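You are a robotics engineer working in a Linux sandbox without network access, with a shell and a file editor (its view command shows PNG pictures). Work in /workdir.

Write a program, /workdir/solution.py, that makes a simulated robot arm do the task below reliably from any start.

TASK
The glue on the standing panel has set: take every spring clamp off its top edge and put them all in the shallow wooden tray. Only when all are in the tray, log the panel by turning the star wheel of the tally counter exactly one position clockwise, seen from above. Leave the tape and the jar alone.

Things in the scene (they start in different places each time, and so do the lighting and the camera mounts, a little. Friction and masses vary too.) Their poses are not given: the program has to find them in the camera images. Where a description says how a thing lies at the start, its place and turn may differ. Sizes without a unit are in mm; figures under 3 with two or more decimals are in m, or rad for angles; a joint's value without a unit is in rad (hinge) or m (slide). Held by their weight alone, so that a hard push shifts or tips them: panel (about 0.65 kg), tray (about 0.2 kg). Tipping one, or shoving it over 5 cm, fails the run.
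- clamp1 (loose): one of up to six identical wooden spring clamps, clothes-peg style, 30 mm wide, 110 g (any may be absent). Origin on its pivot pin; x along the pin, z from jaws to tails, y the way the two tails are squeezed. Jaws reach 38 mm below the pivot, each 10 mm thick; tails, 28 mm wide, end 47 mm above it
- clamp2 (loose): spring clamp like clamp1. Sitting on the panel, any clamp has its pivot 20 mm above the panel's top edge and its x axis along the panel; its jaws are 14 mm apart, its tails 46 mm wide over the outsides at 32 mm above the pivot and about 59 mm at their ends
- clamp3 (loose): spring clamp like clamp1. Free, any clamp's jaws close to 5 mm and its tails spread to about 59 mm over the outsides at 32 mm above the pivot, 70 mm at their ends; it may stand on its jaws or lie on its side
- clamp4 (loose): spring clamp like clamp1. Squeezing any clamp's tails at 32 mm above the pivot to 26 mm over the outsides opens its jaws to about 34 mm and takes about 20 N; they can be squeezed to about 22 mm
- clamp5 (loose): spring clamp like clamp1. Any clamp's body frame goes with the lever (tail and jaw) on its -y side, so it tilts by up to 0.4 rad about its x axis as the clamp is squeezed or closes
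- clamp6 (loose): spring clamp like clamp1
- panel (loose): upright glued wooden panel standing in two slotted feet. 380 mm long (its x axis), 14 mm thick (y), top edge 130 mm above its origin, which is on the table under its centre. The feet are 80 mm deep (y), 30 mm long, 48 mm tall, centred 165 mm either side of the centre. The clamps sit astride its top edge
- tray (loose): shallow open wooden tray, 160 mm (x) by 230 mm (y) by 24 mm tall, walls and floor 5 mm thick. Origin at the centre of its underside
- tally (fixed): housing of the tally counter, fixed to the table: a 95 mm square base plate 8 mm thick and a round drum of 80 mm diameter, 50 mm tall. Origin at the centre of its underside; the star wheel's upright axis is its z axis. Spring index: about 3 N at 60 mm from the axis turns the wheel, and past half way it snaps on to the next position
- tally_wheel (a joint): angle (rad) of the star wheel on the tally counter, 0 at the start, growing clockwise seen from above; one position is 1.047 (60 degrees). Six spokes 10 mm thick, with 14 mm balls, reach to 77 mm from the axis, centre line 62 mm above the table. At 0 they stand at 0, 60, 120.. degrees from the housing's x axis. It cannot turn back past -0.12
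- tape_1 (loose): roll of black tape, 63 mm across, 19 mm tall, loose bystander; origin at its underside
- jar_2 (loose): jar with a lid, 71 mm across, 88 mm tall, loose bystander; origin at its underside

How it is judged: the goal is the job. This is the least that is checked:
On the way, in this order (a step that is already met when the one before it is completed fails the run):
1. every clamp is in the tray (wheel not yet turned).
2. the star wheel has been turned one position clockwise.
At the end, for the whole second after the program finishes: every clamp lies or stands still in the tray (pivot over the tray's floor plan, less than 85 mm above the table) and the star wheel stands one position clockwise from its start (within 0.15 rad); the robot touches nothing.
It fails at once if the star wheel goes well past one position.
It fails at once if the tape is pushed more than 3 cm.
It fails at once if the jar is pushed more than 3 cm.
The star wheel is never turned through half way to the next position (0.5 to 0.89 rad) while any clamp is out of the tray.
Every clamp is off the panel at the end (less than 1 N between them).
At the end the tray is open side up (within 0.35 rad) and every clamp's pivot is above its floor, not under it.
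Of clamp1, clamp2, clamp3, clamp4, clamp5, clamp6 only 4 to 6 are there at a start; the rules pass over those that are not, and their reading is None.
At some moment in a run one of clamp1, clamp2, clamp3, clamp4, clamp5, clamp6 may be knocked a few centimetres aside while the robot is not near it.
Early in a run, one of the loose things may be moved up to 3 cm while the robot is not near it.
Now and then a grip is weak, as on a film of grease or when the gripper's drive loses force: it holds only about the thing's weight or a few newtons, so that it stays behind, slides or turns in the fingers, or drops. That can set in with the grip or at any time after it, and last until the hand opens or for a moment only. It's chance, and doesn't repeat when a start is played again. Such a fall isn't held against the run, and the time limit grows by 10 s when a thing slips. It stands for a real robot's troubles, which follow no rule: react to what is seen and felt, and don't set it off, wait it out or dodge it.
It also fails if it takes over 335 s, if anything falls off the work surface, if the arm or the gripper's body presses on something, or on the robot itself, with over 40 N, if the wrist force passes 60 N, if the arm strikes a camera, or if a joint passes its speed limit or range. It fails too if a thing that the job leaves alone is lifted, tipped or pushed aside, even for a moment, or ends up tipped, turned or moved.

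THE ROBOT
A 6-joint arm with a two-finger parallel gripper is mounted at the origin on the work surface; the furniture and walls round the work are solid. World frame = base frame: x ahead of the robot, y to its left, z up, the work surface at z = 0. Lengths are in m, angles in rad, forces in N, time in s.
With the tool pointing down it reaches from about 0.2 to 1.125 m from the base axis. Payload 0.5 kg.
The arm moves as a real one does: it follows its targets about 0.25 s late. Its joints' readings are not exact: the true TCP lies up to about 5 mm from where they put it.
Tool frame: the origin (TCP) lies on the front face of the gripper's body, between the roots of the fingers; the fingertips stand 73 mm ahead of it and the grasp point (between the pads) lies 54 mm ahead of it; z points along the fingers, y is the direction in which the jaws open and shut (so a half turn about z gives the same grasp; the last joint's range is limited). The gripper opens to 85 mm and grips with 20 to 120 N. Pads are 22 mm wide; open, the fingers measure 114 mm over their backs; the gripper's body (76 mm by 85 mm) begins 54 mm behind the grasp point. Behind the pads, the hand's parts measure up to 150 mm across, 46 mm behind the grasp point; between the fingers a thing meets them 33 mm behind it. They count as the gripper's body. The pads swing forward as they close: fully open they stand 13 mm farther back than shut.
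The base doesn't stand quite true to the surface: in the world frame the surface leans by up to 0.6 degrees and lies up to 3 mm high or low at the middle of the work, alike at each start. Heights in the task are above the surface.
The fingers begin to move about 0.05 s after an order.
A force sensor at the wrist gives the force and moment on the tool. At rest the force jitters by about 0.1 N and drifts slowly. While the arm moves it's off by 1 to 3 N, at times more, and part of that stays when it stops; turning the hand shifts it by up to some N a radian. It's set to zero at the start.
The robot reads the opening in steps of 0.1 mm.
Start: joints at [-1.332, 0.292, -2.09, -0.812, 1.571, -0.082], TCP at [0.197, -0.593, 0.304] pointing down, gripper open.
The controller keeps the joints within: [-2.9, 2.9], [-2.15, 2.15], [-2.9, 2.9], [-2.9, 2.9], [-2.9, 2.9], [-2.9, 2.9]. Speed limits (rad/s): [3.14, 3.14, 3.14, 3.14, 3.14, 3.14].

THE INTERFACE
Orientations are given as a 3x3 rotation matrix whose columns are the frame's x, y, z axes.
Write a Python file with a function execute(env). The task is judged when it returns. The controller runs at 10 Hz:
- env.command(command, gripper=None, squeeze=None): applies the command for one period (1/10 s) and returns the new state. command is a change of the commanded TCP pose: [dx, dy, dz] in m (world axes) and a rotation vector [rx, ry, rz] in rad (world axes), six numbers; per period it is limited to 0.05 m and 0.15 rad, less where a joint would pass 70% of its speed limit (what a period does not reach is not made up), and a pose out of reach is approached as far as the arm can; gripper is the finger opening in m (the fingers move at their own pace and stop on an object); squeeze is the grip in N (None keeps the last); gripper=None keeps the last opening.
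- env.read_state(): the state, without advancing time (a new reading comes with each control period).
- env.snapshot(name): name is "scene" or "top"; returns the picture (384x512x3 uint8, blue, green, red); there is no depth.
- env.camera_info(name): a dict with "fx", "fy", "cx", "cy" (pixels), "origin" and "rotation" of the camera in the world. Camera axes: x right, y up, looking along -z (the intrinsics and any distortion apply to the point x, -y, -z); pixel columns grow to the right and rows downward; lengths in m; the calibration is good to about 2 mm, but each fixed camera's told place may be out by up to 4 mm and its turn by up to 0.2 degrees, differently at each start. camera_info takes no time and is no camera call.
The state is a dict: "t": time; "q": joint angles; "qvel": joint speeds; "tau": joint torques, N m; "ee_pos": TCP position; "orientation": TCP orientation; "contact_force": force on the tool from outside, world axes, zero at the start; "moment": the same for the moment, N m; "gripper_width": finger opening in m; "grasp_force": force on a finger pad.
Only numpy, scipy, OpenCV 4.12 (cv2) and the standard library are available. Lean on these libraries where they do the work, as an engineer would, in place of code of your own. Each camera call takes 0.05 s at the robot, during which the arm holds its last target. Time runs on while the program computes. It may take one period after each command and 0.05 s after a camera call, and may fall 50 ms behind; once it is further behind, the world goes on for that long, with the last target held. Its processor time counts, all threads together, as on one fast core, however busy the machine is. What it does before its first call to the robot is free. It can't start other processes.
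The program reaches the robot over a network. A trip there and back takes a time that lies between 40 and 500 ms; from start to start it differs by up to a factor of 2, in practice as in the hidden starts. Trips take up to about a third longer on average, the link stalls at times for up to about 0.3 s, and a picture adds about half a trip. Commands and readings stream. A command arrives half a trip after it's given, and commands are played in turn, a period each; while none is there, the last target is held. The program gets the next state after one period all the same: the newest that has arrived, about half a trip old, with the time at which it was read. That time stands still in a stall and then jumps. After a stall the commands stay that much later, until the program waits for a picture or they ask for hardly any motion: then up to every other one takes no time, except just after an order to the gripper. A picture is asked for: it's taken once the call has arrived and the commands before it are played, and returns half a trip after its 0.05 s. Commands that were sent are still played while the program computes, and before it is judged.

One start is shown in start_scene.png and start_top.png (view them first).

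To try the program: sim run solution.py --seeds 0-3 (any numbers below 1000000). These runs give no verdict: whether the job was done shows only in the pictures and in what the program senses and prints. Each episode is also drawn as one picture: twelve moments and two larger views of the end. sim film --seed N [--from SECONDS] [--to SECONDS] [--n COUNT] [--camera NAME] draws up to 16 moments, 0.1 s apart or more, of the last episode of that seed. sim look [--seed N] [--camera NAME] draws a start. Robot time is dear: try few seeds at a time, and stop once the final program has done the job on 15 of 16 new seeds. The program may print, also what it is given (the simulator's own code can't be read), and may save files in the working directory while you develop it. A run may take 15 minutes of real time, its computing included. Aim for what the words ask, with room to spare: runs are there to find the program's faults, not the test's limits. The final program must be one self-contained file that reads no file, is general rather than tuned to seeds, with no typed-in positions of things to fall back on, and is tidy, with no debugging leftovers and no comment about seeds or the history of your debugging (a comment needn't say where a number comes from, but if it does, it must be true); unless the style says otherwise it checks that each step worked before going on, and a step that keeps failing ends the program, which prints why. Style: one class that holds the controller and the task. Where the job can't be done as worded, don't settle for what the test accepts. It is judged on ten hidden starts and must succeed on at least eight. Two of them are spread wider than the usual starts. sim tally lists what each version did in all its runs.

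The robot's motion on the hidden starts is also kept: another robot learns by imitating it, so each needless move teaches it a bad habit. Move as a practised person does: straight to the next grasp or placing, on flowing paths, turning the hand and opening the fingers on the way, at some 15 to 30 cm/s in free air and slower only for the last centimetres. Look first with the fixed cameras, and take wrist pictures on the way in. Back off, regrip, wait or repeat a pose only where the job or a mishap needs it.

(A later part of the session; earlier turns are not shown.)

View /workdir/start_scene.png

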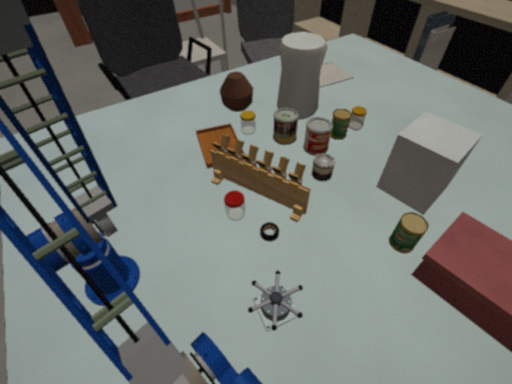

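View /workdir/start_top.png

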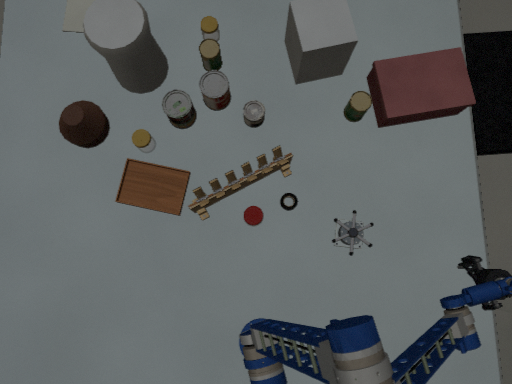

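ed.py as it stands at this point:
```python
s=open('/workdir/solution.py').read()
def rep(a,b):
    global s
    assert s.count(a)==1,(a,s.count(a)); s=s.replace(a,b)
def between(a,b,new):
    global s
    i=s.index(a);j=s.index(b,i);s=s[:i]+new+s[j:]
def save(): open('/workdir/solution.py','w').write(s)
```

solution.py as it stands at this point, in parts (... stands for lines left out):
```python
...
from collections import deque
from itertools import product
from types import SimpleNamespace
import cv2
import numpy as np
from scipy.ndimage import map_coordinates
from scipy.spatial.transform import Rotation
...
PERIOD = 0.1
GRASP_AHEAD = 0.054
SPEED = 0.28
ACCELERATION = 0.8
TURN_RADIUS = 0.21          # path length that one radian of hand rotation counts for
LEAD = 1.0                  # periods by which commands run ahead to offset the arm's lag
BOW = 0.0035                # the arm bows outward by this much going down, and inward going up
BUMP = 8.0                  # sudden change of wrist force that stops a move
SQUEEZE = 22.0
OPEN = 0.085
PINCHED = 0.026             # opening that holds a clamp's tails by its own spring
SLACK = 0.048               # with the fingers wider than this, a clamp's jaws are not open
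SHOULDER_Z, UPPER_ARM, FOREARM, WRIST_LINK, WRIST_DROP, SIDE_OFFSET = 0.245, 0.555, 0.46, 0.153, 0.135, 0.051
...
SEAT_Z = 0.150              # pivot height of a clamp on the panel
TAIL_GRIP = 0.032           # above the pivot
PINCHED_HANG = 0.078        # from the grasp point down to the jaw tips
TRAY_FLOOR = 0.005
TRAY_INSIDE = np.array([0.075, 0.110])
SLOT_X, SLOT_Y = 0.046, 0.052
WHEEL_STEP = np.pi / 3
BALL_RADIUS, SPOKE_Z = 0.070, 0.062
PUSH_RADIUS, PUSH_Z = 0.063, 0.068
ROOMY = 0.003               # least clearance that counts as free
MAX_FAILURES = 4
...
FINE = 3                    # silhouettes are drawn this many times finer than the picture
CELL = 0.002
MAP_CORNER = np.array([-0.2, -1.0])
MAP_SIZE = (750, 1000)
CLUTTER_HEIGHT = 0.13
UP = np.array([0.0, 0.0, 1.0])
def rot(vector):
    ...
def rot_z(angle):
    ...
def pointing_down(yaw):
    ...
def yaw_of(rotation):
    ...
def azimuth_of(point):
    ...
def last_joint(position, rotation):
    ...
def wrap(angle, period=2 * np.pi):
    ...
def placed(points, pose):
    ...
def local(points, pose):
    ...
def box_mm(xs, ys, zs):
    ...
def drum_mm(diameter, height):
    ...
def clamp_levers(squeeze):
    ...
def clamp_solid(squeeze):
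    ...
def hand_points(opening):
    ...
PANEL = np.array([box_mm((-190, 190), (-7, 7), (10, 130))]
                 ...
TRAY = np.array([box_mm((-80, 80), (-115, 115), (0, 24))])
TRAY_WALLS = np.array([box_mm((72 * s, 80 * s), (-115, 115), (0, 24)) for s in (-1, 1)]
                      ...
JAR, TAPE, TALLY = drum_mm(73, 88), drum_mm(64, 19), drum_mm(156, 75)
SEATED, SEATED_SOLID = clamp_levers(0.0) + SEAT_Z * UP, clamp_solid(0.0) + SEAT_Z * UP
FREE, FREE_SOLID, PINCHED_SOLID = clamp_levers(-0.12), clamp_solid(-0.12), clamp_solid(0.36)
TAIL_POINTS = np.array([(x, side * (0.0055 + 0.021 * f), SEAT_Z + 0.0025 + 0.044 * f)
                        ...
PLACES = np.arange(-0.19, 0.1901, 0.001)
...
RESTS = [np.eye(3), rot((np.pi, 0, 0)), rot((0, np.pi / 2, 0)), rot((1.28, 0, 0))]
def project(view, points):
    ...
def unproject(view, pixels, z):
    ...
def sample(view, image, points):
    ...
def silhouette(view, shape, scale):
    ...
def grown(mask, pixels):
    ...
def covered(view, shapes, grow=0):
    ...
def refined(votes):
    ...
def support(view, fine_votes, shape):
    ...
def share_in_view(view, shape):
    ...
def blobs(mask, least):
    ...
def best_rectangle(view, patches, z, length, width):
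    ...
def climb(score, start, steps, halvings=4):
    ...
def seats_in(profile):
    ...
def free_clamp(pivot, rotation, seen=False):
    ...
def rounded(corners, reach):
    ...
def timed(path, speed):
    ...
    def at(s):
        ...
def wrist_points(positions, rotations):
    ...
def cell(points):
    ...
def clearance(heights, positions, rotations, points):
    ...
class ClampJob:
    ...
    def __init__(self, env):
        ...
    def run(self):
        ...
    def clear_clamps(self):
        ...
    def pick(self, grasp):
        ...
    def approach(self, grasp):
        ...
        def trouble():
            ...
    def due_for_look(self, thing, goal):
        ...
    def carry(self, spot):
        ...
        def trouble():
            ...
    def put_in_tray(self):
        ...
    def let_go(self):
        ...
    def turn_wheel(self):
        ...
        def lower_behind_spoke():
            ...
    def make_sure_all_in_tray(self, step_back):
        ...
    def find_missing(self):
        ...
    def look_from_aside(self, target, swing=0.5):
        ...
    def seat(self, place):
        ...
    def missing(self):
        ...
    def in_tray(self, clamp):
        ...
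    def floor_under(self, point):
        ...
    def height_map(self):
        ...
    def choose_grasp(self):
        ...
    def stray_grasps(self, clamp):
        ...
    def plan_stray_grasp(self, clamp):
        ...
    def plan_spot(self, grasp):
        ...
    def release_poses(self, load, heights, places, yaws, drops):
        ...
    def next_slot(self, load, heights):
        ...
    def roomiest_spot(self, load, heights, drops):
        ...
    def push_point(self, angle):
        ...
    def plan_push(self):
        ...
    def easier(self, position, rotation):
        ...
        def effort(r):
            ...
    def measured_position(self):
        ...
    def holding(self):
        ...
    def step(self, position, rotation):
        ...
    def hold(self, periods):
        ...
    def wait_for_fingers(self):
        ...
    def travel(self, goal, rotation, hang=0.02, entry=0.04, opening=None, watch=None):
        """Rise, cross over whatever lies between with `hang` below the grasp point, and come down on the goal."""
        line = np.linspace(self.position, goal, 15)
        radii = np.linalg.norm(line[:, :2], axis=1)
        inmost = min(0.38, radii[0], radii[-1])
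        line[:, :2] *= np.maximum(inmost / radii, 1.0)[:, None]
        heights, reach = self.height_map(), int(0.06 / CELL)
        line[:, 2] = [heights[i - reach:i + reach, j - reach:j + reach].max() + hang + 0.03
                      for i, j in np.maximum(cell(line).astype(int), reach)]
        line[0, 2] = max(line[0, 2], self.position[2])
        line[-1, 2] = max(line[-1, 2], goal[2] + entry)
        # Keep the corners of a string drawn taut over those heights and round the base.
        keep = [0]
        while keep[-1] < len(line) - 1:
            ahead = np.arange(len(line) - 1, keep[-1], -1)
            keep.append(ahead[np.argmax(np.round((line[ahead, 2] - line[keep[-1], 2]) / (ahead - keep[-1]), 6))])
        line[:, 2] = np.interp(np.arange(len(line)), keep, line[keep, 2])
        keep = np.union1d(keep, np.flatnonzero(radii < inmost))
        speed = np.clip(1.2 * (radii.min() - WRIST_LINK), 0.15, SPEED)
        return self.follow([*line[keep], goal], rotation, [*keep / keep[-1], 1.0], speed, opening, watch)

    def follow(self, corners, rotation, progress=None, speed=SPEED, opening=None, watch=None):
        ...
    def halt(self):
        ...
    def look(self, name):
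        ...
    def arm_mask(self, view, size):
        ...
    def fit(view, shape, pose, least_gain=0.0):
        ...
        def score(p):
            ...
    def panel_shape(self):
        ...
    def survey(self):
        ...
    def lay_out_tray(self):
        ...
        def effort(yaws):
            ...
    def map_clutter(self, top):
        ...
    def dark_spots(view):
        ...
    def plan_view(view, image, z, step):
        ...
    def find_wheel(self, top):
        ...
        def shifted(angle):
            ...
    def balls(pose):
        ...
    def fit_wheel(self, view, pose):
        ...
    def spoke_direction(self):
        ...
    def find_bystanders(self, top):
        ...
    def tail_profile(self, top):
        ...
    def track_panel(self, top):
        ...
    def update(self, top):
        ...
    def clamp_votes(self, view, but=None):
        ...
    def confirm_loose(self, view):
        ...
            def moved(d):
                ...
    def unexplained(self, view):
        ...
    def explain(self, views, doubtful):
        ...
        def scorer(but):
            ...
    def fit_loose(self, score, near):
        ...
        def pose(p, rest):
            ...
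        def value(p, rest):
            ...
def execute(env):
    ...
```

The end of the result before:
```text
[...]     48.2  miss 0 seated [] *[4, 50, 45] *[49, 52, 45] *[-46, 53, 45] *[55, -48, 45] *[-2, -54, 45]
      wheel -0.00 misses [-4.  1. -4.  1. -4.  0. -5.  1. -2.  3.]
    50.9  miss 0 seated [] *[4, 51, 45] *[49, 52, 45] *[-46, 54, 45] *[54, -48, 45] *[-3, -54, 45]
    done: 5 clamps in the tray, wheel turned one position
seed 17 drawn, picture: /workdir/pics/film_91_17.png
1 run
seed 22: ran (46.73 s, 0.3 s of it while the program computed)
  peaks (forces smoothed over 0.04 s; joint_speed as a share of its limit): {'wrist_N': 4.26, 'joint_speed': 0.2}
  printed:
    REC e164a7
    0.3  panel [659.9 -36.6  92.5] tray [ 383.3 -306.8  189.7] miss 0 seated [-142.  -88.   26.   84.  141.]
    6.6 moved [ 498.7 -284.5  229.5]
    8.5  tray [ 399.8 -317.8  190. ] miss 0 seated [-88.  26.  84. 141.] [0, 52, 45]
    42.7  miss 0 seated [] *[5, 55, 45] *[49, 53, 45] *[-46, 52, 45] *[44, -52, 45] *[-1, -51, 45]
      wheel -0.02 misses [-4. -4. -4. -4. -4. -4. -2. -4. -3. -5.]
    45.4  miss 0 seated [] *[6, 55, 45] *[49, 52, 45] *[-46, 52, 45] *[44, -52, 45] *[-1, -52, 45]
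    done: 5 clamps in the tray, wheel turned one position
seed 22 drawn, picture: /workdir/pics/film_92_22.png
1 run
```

```bash
cd /workdir; python3 - <<'E'
from ed import *
rep("""        line[:, 2] = [heights[i - reach:i + reach, j - reach:j + reach].max() + hang + 0.03
""","""        unknown = SEATED[..., 2].max() if self.missing() else 0.0       # a missing clamp may still be on the panel
        line[:, 2] = [max(heights[i - reach:i + reach, j - reach:j + reach].max(), unknown) + hang + 0.03
""")
save()
E
awk 'length>120{print FNR": "length}' solution.py; python3 -m pyflakes solution.py 2>&1 | head; wc -l solution.py; sed -n '/^class/,/# ---.* planning/p;/# ---.* perception/,$p' solution.py
```

```text
594: 123
666: 125
1084: 121
1146 solution.py
class ClampJob:
    """The controller and the task. A step that keeps failing raises RuntimeError with the reason."""

    def __init__(self, env):
        self.env = env
        self.state = env.read_state()
        self.rotation = self.state["orientation"]
        self.position = self.measured_position()
        self.forces = deque([self.state["contact_force"]], maxlen=6)
        self.opening = OPEN
        self.camera_shift = {"top": np.zeros(3), "scene": np.zeros(3)}
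        self.ignored = {}               # per camera: wood-coloured pixels that belong to the clutter
        self.wood_saturation = {}       # per camera, as measured on the panel
        self.foreign = False            # top pixels that show neither table nor a known thing
        self.clutter = np.zeros(MAP_SIZE, np.float32)
        self.panel = self.tray = self.wheel = self.jar = self.tape = None
        self.count = 0
        self.seated = []                # places of the clamps along the panel
        self.loose = []                 # clamps off the panel, in the tray or astray
        self.held = None
        self.last_known = None          # where to look for a clamp that has gone missing
        self.searched_near = None
        self.rechecked = set()
        self.blocked = []               # grasps that have failed
        self.pick_yaw = self.place_yaw = None
        self.slots = []
        self.misses = []                # by how much clamps were seen to stand off where they were aimed

    # ------------------------------------------------------------------ task

    def run(self):
        self.survey()
        self.clear_clamps()
        self.turn_wheel()
        self.make_sure_all_in_tray(lambda: self.look_from_aside(self.tray))
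        print(f"done: {self.count} clamps in the tray, wheel turned one position")

    def clear_clamps(self):
        failures, fewest = 0, self.count + 1
        while True:
            self.find_missing()
            left = self.count - sum(map(self.in_tray, self.loose))
            if left <= 0:
                return
            failures, fewest = (0, left) if left < fewest else (failures + 1, fewest)
            if failures > MAX_FAILURES + 2:
                raise RuntimeError(f"{left} clamp(s) still out of the tray after repeated tries")
            if self.pick(self.choose_grasp()):
                self.put_in_tray()

    def pick(self, grasp):
        """Go to a clamp and close on it; the tray is checked while the fingers close."""
        outcome = self.approach(grasp)
        if outcome == "moved":
            return False
        self.seated = [s for s in self.seated if s != grasp.place]
        self.loose = [c for c in self.loose if c is not grasp.clamp]
        self.last_known = grasp.position
        if outcome == "bump" and self.position[2] > grasp.position[2] + 0.012:
            print("the hand met something on its way to a clamp")
            self.blocked.append(grasp)
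            return False
        self.hold(1)
        for _ in range(2):
            self.held, self.opening = grasp, grasp.closed
            self.hold(1)
            # The pads swing forward as they close and would press a fallen clamp into the table.
            for rise in grasp.rises:
                self.step(self.position + rise * UP, self.rotation)
            self.update(self.look("top"))
            self.wait_for_fingers()
            too_wide = self.state["gripper_width"] > SLACK
            if self.holding() and not too_wide:
                return True
            print(f"no firm hold on the clamp (opening {self.state['gripper_width']:.3f} m)")
            self.let_go()
            if not too_wide or grasp.clamp:
                self.blocked.append(grasp)
                break
        return False

    def approach(self, grasp):
        """Bring the open hand round a clamp, creeping in where there is little room."""
        def trouble():
            if self.due_for_look("panel", grasp.position):
                self.update(self.look("top"))
                if all(np.linalg.norm((self.seat(s) - grasp.position)[:2]) > 0.004 for s in self.seated):
                    return "moved"
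            return None

        if grasp.room >= ROOMY:
            return self.travel(grasp.position, grasp.rotation, opening=grasp.opening, watch=trouble)
        outcome = self.travel(grasp.position + 0.09 * UP, grasp.rotation, opening=grasp.opening, entry=0.0)
        return self.follow([grasp.position], grasp.rotation, speed=0.025) if outcome == "done" else outcome

    def due_for_look(self, thing, goal):
        """Things may be moved early on, so the first approach to each takes a picture on the way in."""
        due = thing not in self.rechecked and np.linalg.norm((self.position - goal)[:2]) < 0.14
        if due:
            self.rechecked.add(thing)
        return due

    def carry(self, spot):
        """Take the held clamp to a spot; stop if the tray has moved or the jaws shut on the panel again."""
        def trouble():
            rise = self.measured_position()[2] - self.held.position[2]
            near = np.linalg.norm((self.measured_position() - self.held.position)[:2]) < 0.02
            if self.state["gripper_width"] > SLACK and rise < 0.015 and near:
                return "lost"
            if self.due_for_look("tray", spot.position):
                view = self.look("top")
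                if share_in_view(view, placed(TRAY, self.tray)) < 0.4:
                    view = self.look("scene")
                tray = self.fit(view, TRAY, self.tray, least_gain=40)
                if np.linalg.norm((tray - self.tray)[:2]) > 0.007:
                    self.tray = tray
                    return "moved"
            return None

        return self.travel(spot.position, spot.rotation, hang=spot.hang, watch=trouble)

    def put_in_tray(self):
        """Carry the held clamp to a free place and release it; the panel is checked while the fingers open."""
        reach = 0.025       # a clamp that has slid down in the fingers meets the floor early
        for _ in range(MAX_FAILURES):
            spot = self.plan_spot(self.held)
            outcome = self.carry(spot)
            if outcome == "moved":
                continue
            if outcome == "lost":
                print("the clamp slipped from the fingers")
                self.last_known = self.measured_position()
                self.let_go()
                self.update(self.look("top"))
                return
            if outcome == "done" or np.linalg.norm(self.position - spot.position) < reach:
                break
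            print("the clamp met something on its way to the tray")
            reach += 0.015
            self.look_from_aside(self.tray)
        else:
            raise RuntimeError("the way into the tray stays blocked")
        # The pads draw back as they open and would lift the clamp, so the hand sinks meanwhile.
        self.opening = spot.opening
        for _ in range(3):
            self.step(self.position - spot.sink / 3 * UP, self.rotation)
        self.held = None
        self.loose.append(spot.clamp)
        self.update(self.look("top"))
        self.wait_for_fingers()

    def let_go(self):
        self.opening, self.held = self.held.opening, None
        self.hold(1)
        self.wait_for_fingers()

    def turn_wheel(self):
        """Push one spoke round with the shut fingers, once every clamp has been seen in the tray."""
        spoke, rotation = self.plan_push()
        turned = 0.0

        def lower_behind_spoke():
            point = self.push_point(spoke - turned + WHEEL_STEP / 2)
            if np.linalg.norm(point - self.position) > 0.001 and self.travel(point, rotation, opening=0.0) != "done":
                raise RuntimeError("the fingers met something on their way between the wheel's spokes")

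        lower_behind_spoke()
        self.make_sure_all_in_tray(lower_behind_spoke)
        for _ in range(MAX_FAILURES):
            lower_behind_spoke()
            angles = np.linspace(spoke - turned + WHEEL_STEP / 2, spoke - WHEEL_STEP / 2 - 0.05, 10)[1:]
            moments = [self.state["moment"]]
            self.follow([self.push_point(a) for a in angles], rotation, speed=0.06,
                        watch=lambda: moments.append(self.state["moment"]))
            self.hold(1)
            self.follow([self.position + 0.08 * UP], rotation)
            # All six positions look alike: the spring's resistance tells that the wheel went on by one.
            felt = np.linalg.norm(np.array(moments) - moments[0], axis=1).max() > 0.12
            off = wrap(spoke - self.spoke_direction(), WHEEL_STEP)
            if abs(off) < 0.12 and (felt or turned):
                return
            turned = off % WHEEL_STEP if abs(off) >= 0.12 else 0.0
            print(f"the wheel has turned {turned:.2f} rad; pushing again")
        raise RuntimeError("the wheel does not go on to its next position")

    def make_sure_all_in_tray(self, step_back):
        """See every clamp in the tray in fresh pictures; fetch any that is not, then call `step_back`."""
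        for _ in range(MAX_FAILURES):
            self.update(self.look("top"))
            if not all(c.seen for c in self.loose):
                self.confirm_loose(self.look("scene"))
            if not all(c.seen for c in self.loose):
                self.look_from_aside(self.tray, 0.7)
            if sum(map(self.in_tray, self.loose)) >= self.count:
                return
            self.clear_clamps()
            step_back()
        raise RuntimeError("the clamps do not stay in the tray")

    def find_missing(self):
        """Move the arm out of the cameras' way to find a missing clamp; seated ones may hide it until they are off."""
        for swing in (0.35,) if self.seated else (0.35, 0.7, -0.7, 1.1):
            if self.missing() and not (self.seated and self.searched_near is self.last_known):
                self.look_from_aside(self.last_known, swing)
        self.searched_near = self.last_known
        if self.missing() and not self.seated and all(map(self.in_tray, self.loose)):
            if not self.floor_under(self.last_known):
                raise RuntimeError(f"{self.missing()} clamp(s) cannot be found")
            print("a clamp last seen in the tray shows nowhere outside it: taken to lie among the others")
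            self.count -= self.missing()

    def look_from_aside(self, target, swing=0.5):
        azimuth = np.clip(azimuth_of(target) + swing, -1.25, 1.35)
        radius = np.clip(np.linalg.norm(self.position[:2]), 0.45, 0.55)
        position = np.array([radius * np.cos(azimuth), radius * np.sin(azimuth), 0.24])
        rotation = self.rotation if self.held else pointing_down(yaw_of(self.rotation))
        self.travel(position, rot_z(azimuth - azimuth_of(self.position)) @ rotation,
                    hang=PINCHED_HANG if self.held else 0.02, entry=0.0)
        self.update(self.look("top"))

    # -------------------------------------------------------------- planning
    # ------------------------------------------------------------ perception

    def look(self, name):
        """Take a picture and sort its pixels by colour, relative to the table's."""
        picture = self.env.snapshot(name)
        self.state = self.env.read_state()
        view = SimpleNamespace(name=name, pale=None, **self.env.camera_info(name))
        view.origin = view.origin + self.camera_shift[name]
        view.hidden = self.arm_mask(view, picture.shape[:2])
        image = cv2.GaussianBlur(picture.astype(np.float32), (0, 0), 0.6)
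        middle = np.s_[100:330:4, 100:440:4]
        blue, green, red = cv2.split(image / np.median(image[middle][~view.hidden[middle]], axis=0))
        view.grey = (blue + green + red) / 3
        view.saturation = (red - blue) / (red + blue + 0.02)
        view.hue = (red - green) / np.maximum(red - blue, 0.02)        # 0 for yellow, 1 for red
        tan = (view.hue > 0.27) & (view.hue < 0.74) & ~view.hidden
        # Glare washes all colours out, so thresholds are shares of how saturated the woodwork looks.
        level = np.percentile(np.r_[view.saturation[middle][(tan & (view.saturation > 0.06))[middle]], 0.2], 75)
        view.red = (view.saturation > 0.6 * level) & (view.hue > 0.8) & ~view.hidden
        view.wood = tan & (view.saturation > 0.3 * level) & (red - blue > 0.2 * level)
        full = np.maximum(cv2.dilate(view.saturation * view.wood, np.ones((3, 3))),
                          self.wood_saturation.get(name, 0.45 * level))
        # Votes: +1 for wood, -1 for anything else, 0 where the arm or the jar's lid may cover wood.
        view.votes = (np.clip(2.5 * view.saturation / full, 0, 2) * tan - 1) * ~(view.hidden | view.red)
        view.fine_votes = refined(view.votes)
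        return view

    def arm_mask(self, view, size):
        """The pixels that the arm and what it holds may cover, from capsules round its links."""
        q, tcp = self.state["q"], self.state["ee_pos"]
        _, across, tool = self.state["orientation"].T
        ahead, left, _ = rot_z(q[0]).T
        shoulder = SHOULDER_Z * UP
        elbow = shoulder + UPPER_ARM * (np.sin(q[1]) * ahead + np.cos(q[1]) * UP)
        wrist = elbow + FOREARM * (np.sin(q[1] - q[2]) * ahead + np.cos(q[1] - q[2]) * UP)
        flange = tcp - WRIST_DROP * tool
        capsules = [(0 * UP, shoulder, 0.085), (shoulder - 0.07 * left, shoulder + 0.1 * left, 0.075),
                    (shoulder + 0.09 * left, elbow + 0.09 * left, 0.06), (elbow, elbow + 0.11 * left, 0.07),
                    (elbow, wrist, 0.05), (wrist - 0.04 * left, wrist + SIDE_OFFSET * left, 0.045),
                    (wrist + SIDE_OFFSET * left, flange, 0.035), (flange - 0.01 * tool, tcp, 0.05),
                    (tcp + 0.025 * tool - 0.045 * across, tcp + 0.025 * tool + 0.045 * across, 0.04),
                    (tcp, tcp + (0.11 if self.held else 0.05) * tool, 0.05 if self.held else 0.035)]
        mask = np.zeros(size, np.uint8)
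        for a, b, radius in capsules:
            centres = np.linspace(a, b, 16)
            for (u, v), depth in zip(project(view, centres), (view.origin - centres) @ view.rotation[:, 2]):
                if depth > 0.08:
                    cv2.circle(mask, (int(u), int(v)), int(view.fx * radius / depth), 1, -1)
        return mask > 0

    @staticmethod
    def fit(view, shape, pose, least_gain=0.0):
        """The plan pose near `pose` at which the shape covers the wood best, if it gains enough."""
        def score(p):
            return support(view, view.fine_votes, placed(shape, p))

        better, value = climb(score, pose, (0.008, 0.008, 0.05), 5)
        return better if value > score(pose) + least_gain else pose

    def panel_shape(self):
        return np.concatenate([PANEL] + [SEATED + (s, 0, 0) for s in self.seated])

    def survey(self):
        """Find everything from the start pose and make the two cameras agree."""
< truncated lines 290-313 >
...+ shift, scene.origin - shift
        for pose in (self.tray, self.panel, self.wheel, self.jar, self.tape):
            if pose is not None:
                pose += shift
        woodwork = [placed(TRAY, self.tray), placed(self.panel_shape(), self.panel)]
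        self.ignored = {v.name: grown((v.votes > 0) & ~covered(v, woodwork, 2), 1) for v in (top, scene)}
        self.wood_saturation = {v.name: np.median(v.saturation[covered(v, [placed(PANEL, self.panel)], -1)])
                                for v in (top, scene)}
        self.map_clutter(top)
        self.lay_out_tray()

    def lay_out_tray(self):
        """Two rows of three slots, the row far from the panel first, and the hand's yaws for the round trip."""
        far = -SLOT_Y * np.sign(local(self.seat(0.0), self.tray)[1] or 1.0)
        self.slots = [(0, far), (SLOT_X, far), (-SLOT_X, far), (SLOT_X, -far), (0, -far), (-SLOT_X, -far)]

        def effort(yaws):
            joint = max(abs(azimuth_of(pose) - 0.1 - yaw) for pose, yaw in zip((self.panel, self.tray), yaws))
            return abs(yaws[0] - yaws[1]) + 0.25 * abs(yaws[0] - yaw_of(self.rotation)) + 10 * (joint > 2.35)

        turns = np.pi * np.arange(-1, 2)
        self.pick_yaw, self.place_yaw = min(((wrap(self.panel[2], np.pi) + a, wrap(self.tray[2], np.pi) + b)
                                             for a in turns for b in turns), key=effort)

    def map_clutter(self, top):
        """Enter whatever is neither table nor a known thing as a tall obstacle."""
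        things = ((TRAY, self.tray), (self.panel_shape(), self.panel), (TALLY, self.wheel), (JAR, self.jar),
                  (TAPE, self.tape))
        known = [placed(shape, pose) for shape, pose in things if pose is not None] + [c.shape for c in self.loose]
        unseen = covered(top, known, 3) | top.hidden | grown((top.votes > 0.3) & ~self.ignored["top"], 3)
        self.foreign = np.where(unseen, self.foreign, (top.grey < 0.75) | (abs(top.saturation) > 0.028))
        other = grown(grown(grown(self.foreign, -1), 4), -3)
        corners = np.array([(0, 0), (0, 500), (500, 500), (500, 0)], np.float32)
        pixels = project(top, np.c_[MAP_CORNER + corners[:, ::-1] * CELL, np.zeros(4)]).astype(np.float32)
        self.clutter = cv2.warpPerspective(other.astype(np.float32) * CLUTTER_HEIGHT,
                                           cv2.getPerspectiveTransform(pixels, corners), MAP_SIZE[::-1],
                                           flags=cv2.INTER_NEAREST)

    @staticmethod
    def dark_spots(view):
        spots = cv2.morphologyEx(view.grey, cv2.MORPH_BLACKHAT, np.ones((9, 9)))
        return cv2.GaussianBlur(spots, (0, 0), 0.9) * ~view.hidden

    @staticmethod
    def plan_view(view, image, z, step):
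        """An image resampled on a level grid over the work area, and the grid."""
        x, y = np.mgrid[0.1:1.0:step, -0.7:0.7:step]
        grid = np.stack([x, y, np.full_like(x, z)], -1)
        return cv2.remap(image.astype(np.float32), project(view, grid).astype(np.float32), None, cv2.INTER_LINEAR), grid

    def find_wheel(self, top):
        """The wheel's plan pose, yaw along a spoke, from its ring of six dark balls."""
        step, rim = 0.003, 26
        plan, grid = self.plan_view(top, self.dark_spots(top), SPOKE_Z, step)

        def shifted(angle):
            i, j = rim + np.round(BALL_RADIUS / step * np.array([np.cos(angle), np.sin(angle)])).astype(int)
            return plan[i:i + plan.shape[0] - 2 * rim, j:j + plan.shape[1] - 2 * rim]

        yaws = np.linspace(0, WHEEL_STEP, 16, endpoint=False)
        rings = np.array([[shifted(yaw + k * WHEEL_STEP) for k in range(6)] for yaw in yaws])
        match = rings.min(1) - np.roll(rings.mean(1), len(yaws) // 2, axis=0)
        k, i, j = np.unravel_index(match.argmax(), match.shape)
        if match.max() < 0.12:
            raise RuntimeError("the star wheel is not in sight")
        return self.fit_wheel(top, np.r_[grid[i + rim, j + rim, :2], yaws[k]])

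    @staticmethod
    def balls(pose):
        angles = pose[2] + np.arange(6) * WHEEL_STEP
        return np.c_[pose[0] + BALL_RADIUS * np.cos(angles), pose[1] + BALL_RADIUS * np.sin(angles), [SPOKE_Z] * 6]

    def fit_wheel(self, view, pose):
        spots = self.dark_spots(view)
        return climb(lambda p: sample(view, spots, self.balls(p)).sum(), pose, (0.004, 0.004, 0.05))[0]

    def spoke_direction(self):
        """The direction of a spoke, from the balls that the arm leaves in view."""
        yaws = np.linspace(0, WHEEL_STEP, 60, endpoint=False)
        balls = np.array([self.balls((*self.wheel[:2], yaw)) for yaw in yaws])
        match = 0.0
        for name in ("scene", "top"):
            view = self.look(name)
            match = match + sample(view, self.dark_spots(view), balls).sum(1)
            if match.max() - np.median(match) > 0.7:
                return yaws[match.argmax()]
        self.look_from_aside(self.wheel)
        return self.find_wheel(self.look("top"))[2]

    def find_bystanders(self, top):
        """The jar by its red lid and the tape as a dark ring; one that is out of sight keeps its last pose."""
        for patch in blobs(top.red, 150):
            points = unproject(top, patch, 0.088)[:, :2].astype(np.float32)
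            centre, radius = cv2.minEnclosingCircle(points)
            if 0.029 < radius < 0.042 and len(patch) > 230:
                self.jar = np.array([*centre, 0.0])
        step = 0.003
        plan, grid = self.plan_view(top, self.dark_spots(top) * (top.saturation < 0.15), 0.015, step)
        distance = np.hypot(*np.mgrid[-14:15, -14:15]) * step
        ring, off = abs(distance - 0.027) < 0.003, (distance < 0.012) | (abs(distance - 0.039) < 0.002)
        match = cv2.filter2D(plan, -1, ring / ring.sum() - off / off.sum())
        if match.max() > 0.25:
            self.tape = grid[np.unravel_index(match.argmax(), match.shape)] * (1, 1, 0)

    def tail_profile(self, top):
        """For each of PLACES along the panel, the mean vote where a clamp's tails would stick out from it."""
        points = placed(TAIL_POINTS + PLACES[:, None, None] * (1, 0, 0), self.panel)
        weight = sample(top, (~covered(top, [placed(PANEL, self.panel)])).astype(np.float32), points) > 0.99
        return (sample(top, top.votes, points) * weight).sum(1) / np.maximum(weight.sum(1), 10)

    def track_panel(self, top):
        """Follow the panel and its clamps; a clamp that has left its place counts as missing."""
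        if share_in_view(top, placed(PANEL, self.panel)) > 0.3:
            self.panel = self.fit(top, self.panel_shape(), self.panel, least_gain=40)
        profile, kept = self.tail_profile(top), []
        # A fallen clamp behind the panel would distort the peaks.
        peaks = seats_in(profile) if not self.missing() and all(map(self.in_tray, self.loose)) else []
        for place in self.seated:
            if share_in_view(top, placed(SEATED * (1.4, 1, 1) + (place, 0, 0), self.panel)) < 0.98:
                kept.append(place)
            elif np.interp(place, PLACES, profile) > 0.0:
                kept.append(next((s for s in peaks if abs(s - place) < 0.016), place))
            else:
                self.last_known = self.seat(place)
        self.seated = kept

    def update(self, top):
        """Bring the whole scene up to date from a top picture, adding a scene picture if a clamp has moved."""
        if share_in_view(top, placed(TRAY, self.tray)) > 0.25:
            self.tray = self.fit(top, TRAY, self.tray, least_gain=40)
        self.track_panel(top)
        for clamp in self.loose:
            clamp.seen = False
        doubtful = self.confirm_loose(top)
        if doubtful or self.unexplained(top):
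            self.find_bystanders(top)
            self.explain([top, self.look("scene")], doubtful)
            self.map_clutter(top)

    def clamp_votes(self, view, but=None):
        """Votes for a clamp that is not yet accounted for: +1 for its pale wood, -1 for table or tray."""
        if view.pale is None:
            view.pale = np.where((view.votes < 0) & (view.grey < 0.6), 0.0, view.votes)
            tray = covered(view, [placed(TRAY, self.tray)])
            inside = grown(tray, -2)
            floor = inside & view.wood
            if floor.sum() > 100:
                # Clamps are yellower and less saturated than the tray; glare can cancel either difference.
                yellower = np.clip((np.percentile(view.hue[floor], 70) - view.hue) / 0.1, -0.3, 1.5)
                greyer = (1 - view.saturation / np.percentile(view.saturation[floor], 70)) / 0.3
                pale = np.clip((yellower + greyer - 0.65) / 0.25, -1, 1)
                shaded = view.grey < 0.75 * np.median(view.grey[floor])
                view.pale[inside] = np.where(shaded, np.minimum(pale, 0.0), pale)[inside]
                tray &= ~inside
            view.pale[grown(tray, 1) & ~inside | view.hidden | view.red | self.ignored[view.name]] = 0.0
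        others = [c.shape for c in self.loose if c is not but]
        taken = covered(view, [placed(self.panel_shape(), self.panel)] + others, 1)
        return np.where(taken, np.minimum(view.pale, 0.0), view.pale)

    def confirm_loose(self, view):
        """Check each loose clamp that is in view against the picture; one that is not there counts as missing.

        Returns those that have moved close to the tray's wall, where from above they could be leaning on it.
        """
        doubtful = []
        for clamp in [c for c in self.loose if not c.seen]:
            share = share_in_view(view, clamp.shape)
            if share < 0.6:
                continue
            votes = refined(self.clamp_votes(view, but=clamp))
            measurable = share > 0.95 and view.name == "top"

            def moved(d):
                return free_clamp(clamp.pivot + (d[0], d[1], 0.0), rot_z(d[2]) @ clamp.rotation, seen=True)

            change, score = climb(lambda d: support(view, votes, moved(d).shape) - 15 * abs(d[2]), (0, 0, 0),
                                  (0.004, 0.004, 0.3), 3 if measurable else 0)
            found = moved(change)
            window, mask = silhouette(view, clamp.shape, 1)
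            others = covered(view, [c.shape for c in self.loose if c is not clamp])
            heaped = view.name == "top" and others[window][mask > 0].mean() > 0.3
            if score > (-0.3 if heaped else 0.2) * support(view, abs(votes), found.shape):
                if not measurable:
                    found.aim = clamp.aim
                elif clamp.aim is not None and np.linalg.norm(found.pivot - clamp.aim) < 0.016:
                    self.misses.append(found.pivot - clamp.aim)
                self.loose = [found if c is clamp else c for c in self.loose]
                if (np.linalg.norm(change[:2]) > 0.008
                        and np.any(abs(local(found.pivot, self.tray)[:2]) > TRAY_INSIDE - (0.018, 0.035))):
                    doubtful.append(found)
            elif view.name == "top":
                self.loose = [c for c in self.loose if c is not clamp]
                self.last_known = clamp.pivot
        return doubtful

    def unexplained(self, view):
        """Patches of pale wood, clear of the arm, that may be a missing clamp or a known one that has moved."""
        pale = self.clamp_votes(view) > 0.3
        # Thin streaks count only off the tray, whose shaded walls can look pale.
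        pale &= grown(grown(grown(pale, 1), -2), 1) | ~covered(view, [placed(TRAY, self.tray)], 2)
        near_arm = grown(view.hidden, 2)
        patches = [p[pale[p[:, 1], p[:, 0]]] for p in blobs(grown(pale, 1), 50)]
        return [p for p in patches if len(p) >= 30 and not near_arm[p[:, 1], p[:, 0]].any()
                and (self.missing() or any(np.linalg.norm(project(view, c.pivot) - p.mean(0)) < 22 for c in self.loose))]

    def explain(self, views, doubtful):
        """Fit missing clamps, and known ones that may have toppled, to the wood that both cameras see."""
        top = views[0]

        def scorer(but):
            votes = [refined(self.clamp_votes(view, but)) for view in views]
            return lambda shape: sum(support(view, v, shape) for view, v in zip(views, votes))

        for _ in range(self.missing()):
            patches = self.unexplained(top)
            if not patches:
                break
            score = scorer(None)
            clamp, value = self.fit_loose(score, unproject(top, patches[0].mean(0), 0.025))
            taken = self.seated + [g.place for g in self.blocked if g.clamp is None]
            seats = [(score(placed(SEATED + (s, 0, 0), self.panel)), s) for s in seats_in(self.tail_profile(top))
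                     if all(abs(s - other) > 0.014 for other in taken)]
            if seats and max(seats)[0] > max(0.7 * value, 20):
                self.seated.append(max(seats)[1])
            elif value > 40:
                self.loose.append(clamp)
        for patch in self.unexplained(top):
            doubtful += [c for c in self.loose if np.linalg.norm(project(top, c.pivot) - patch.mean(0)) < 22]
        for old in [c for c in self.loose if any(c is d for d in doubtful)]:
            score = scorer(old)
            clamp, value = self.fit_loose(score, old.pivot)
            if value > score(old.shape) + 10:
                self.loose = [clamp if c is old else c for c in self.loose]

    def fit_loose(self, score, near):
        """The resting pose near a point that scores best; it leans on something only if that fits clearly better."""
        def pose(p, rest):
            x, y, yaw, roll, pitch, lift = np.r_[p, np.zeros(6 - len(p))]
            rotation = rot_z(yaw) @ rot((roll, pitch, 0.0)) @ rest
            pivot = np.array([x, y, abs(lift) - (FREE @ rotation[2]).min()])
            return pivot + self.floor_under(pivot) * UP, rotation

        def value(p, rest):
            pivot, rotation = pose(p, rest)
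            return score(FREE @ rotation.T + pivot) - np.dot((10, 10, 700)[:len(p) - 3], np.abs(p[3:]))

        fits = []
        for rest in RESTS:
            yaws = np.arange(6 if abs(rest[2, 2]) > 0.9 else 12) * np.pi / 6
            tries = [climb(lambda d: value((*d, yaw), rest), near[:2], (0.008, 0.008), 1) + (yaw,) for yaw in yaws]
            for xy, _, yaw in sorted(tries, key=lambda t: -t[1])[:2]:
                fits.append(climb(lambda p: value(p, rest), (*xy, yaw), (0.005, 0.005, 0.2), 3) + (rest,))
        fits.sort(key=lambda f: -f[1])
        best, top_value, rest = fits[0]
        for start, _, attitude in fits[:3]:
            p, v = climb(lambda p: value(p, attitude), np.r_[start, 0, 0, 0], (0.004, 0.004, 0.15, 0.2, 0.2, 0.006), 3)
            if v > max(top_value, 1.12 * fits[0][1]):
                best, top_value, rest = p, v, attitude
        return free_clamp(*pose(best, rest), seen=True), top_value


def execute(env):
    try:
        ClampJob(env).run()
    except RuntimeError as reason:
        print(f"stopped: {reason}")
```

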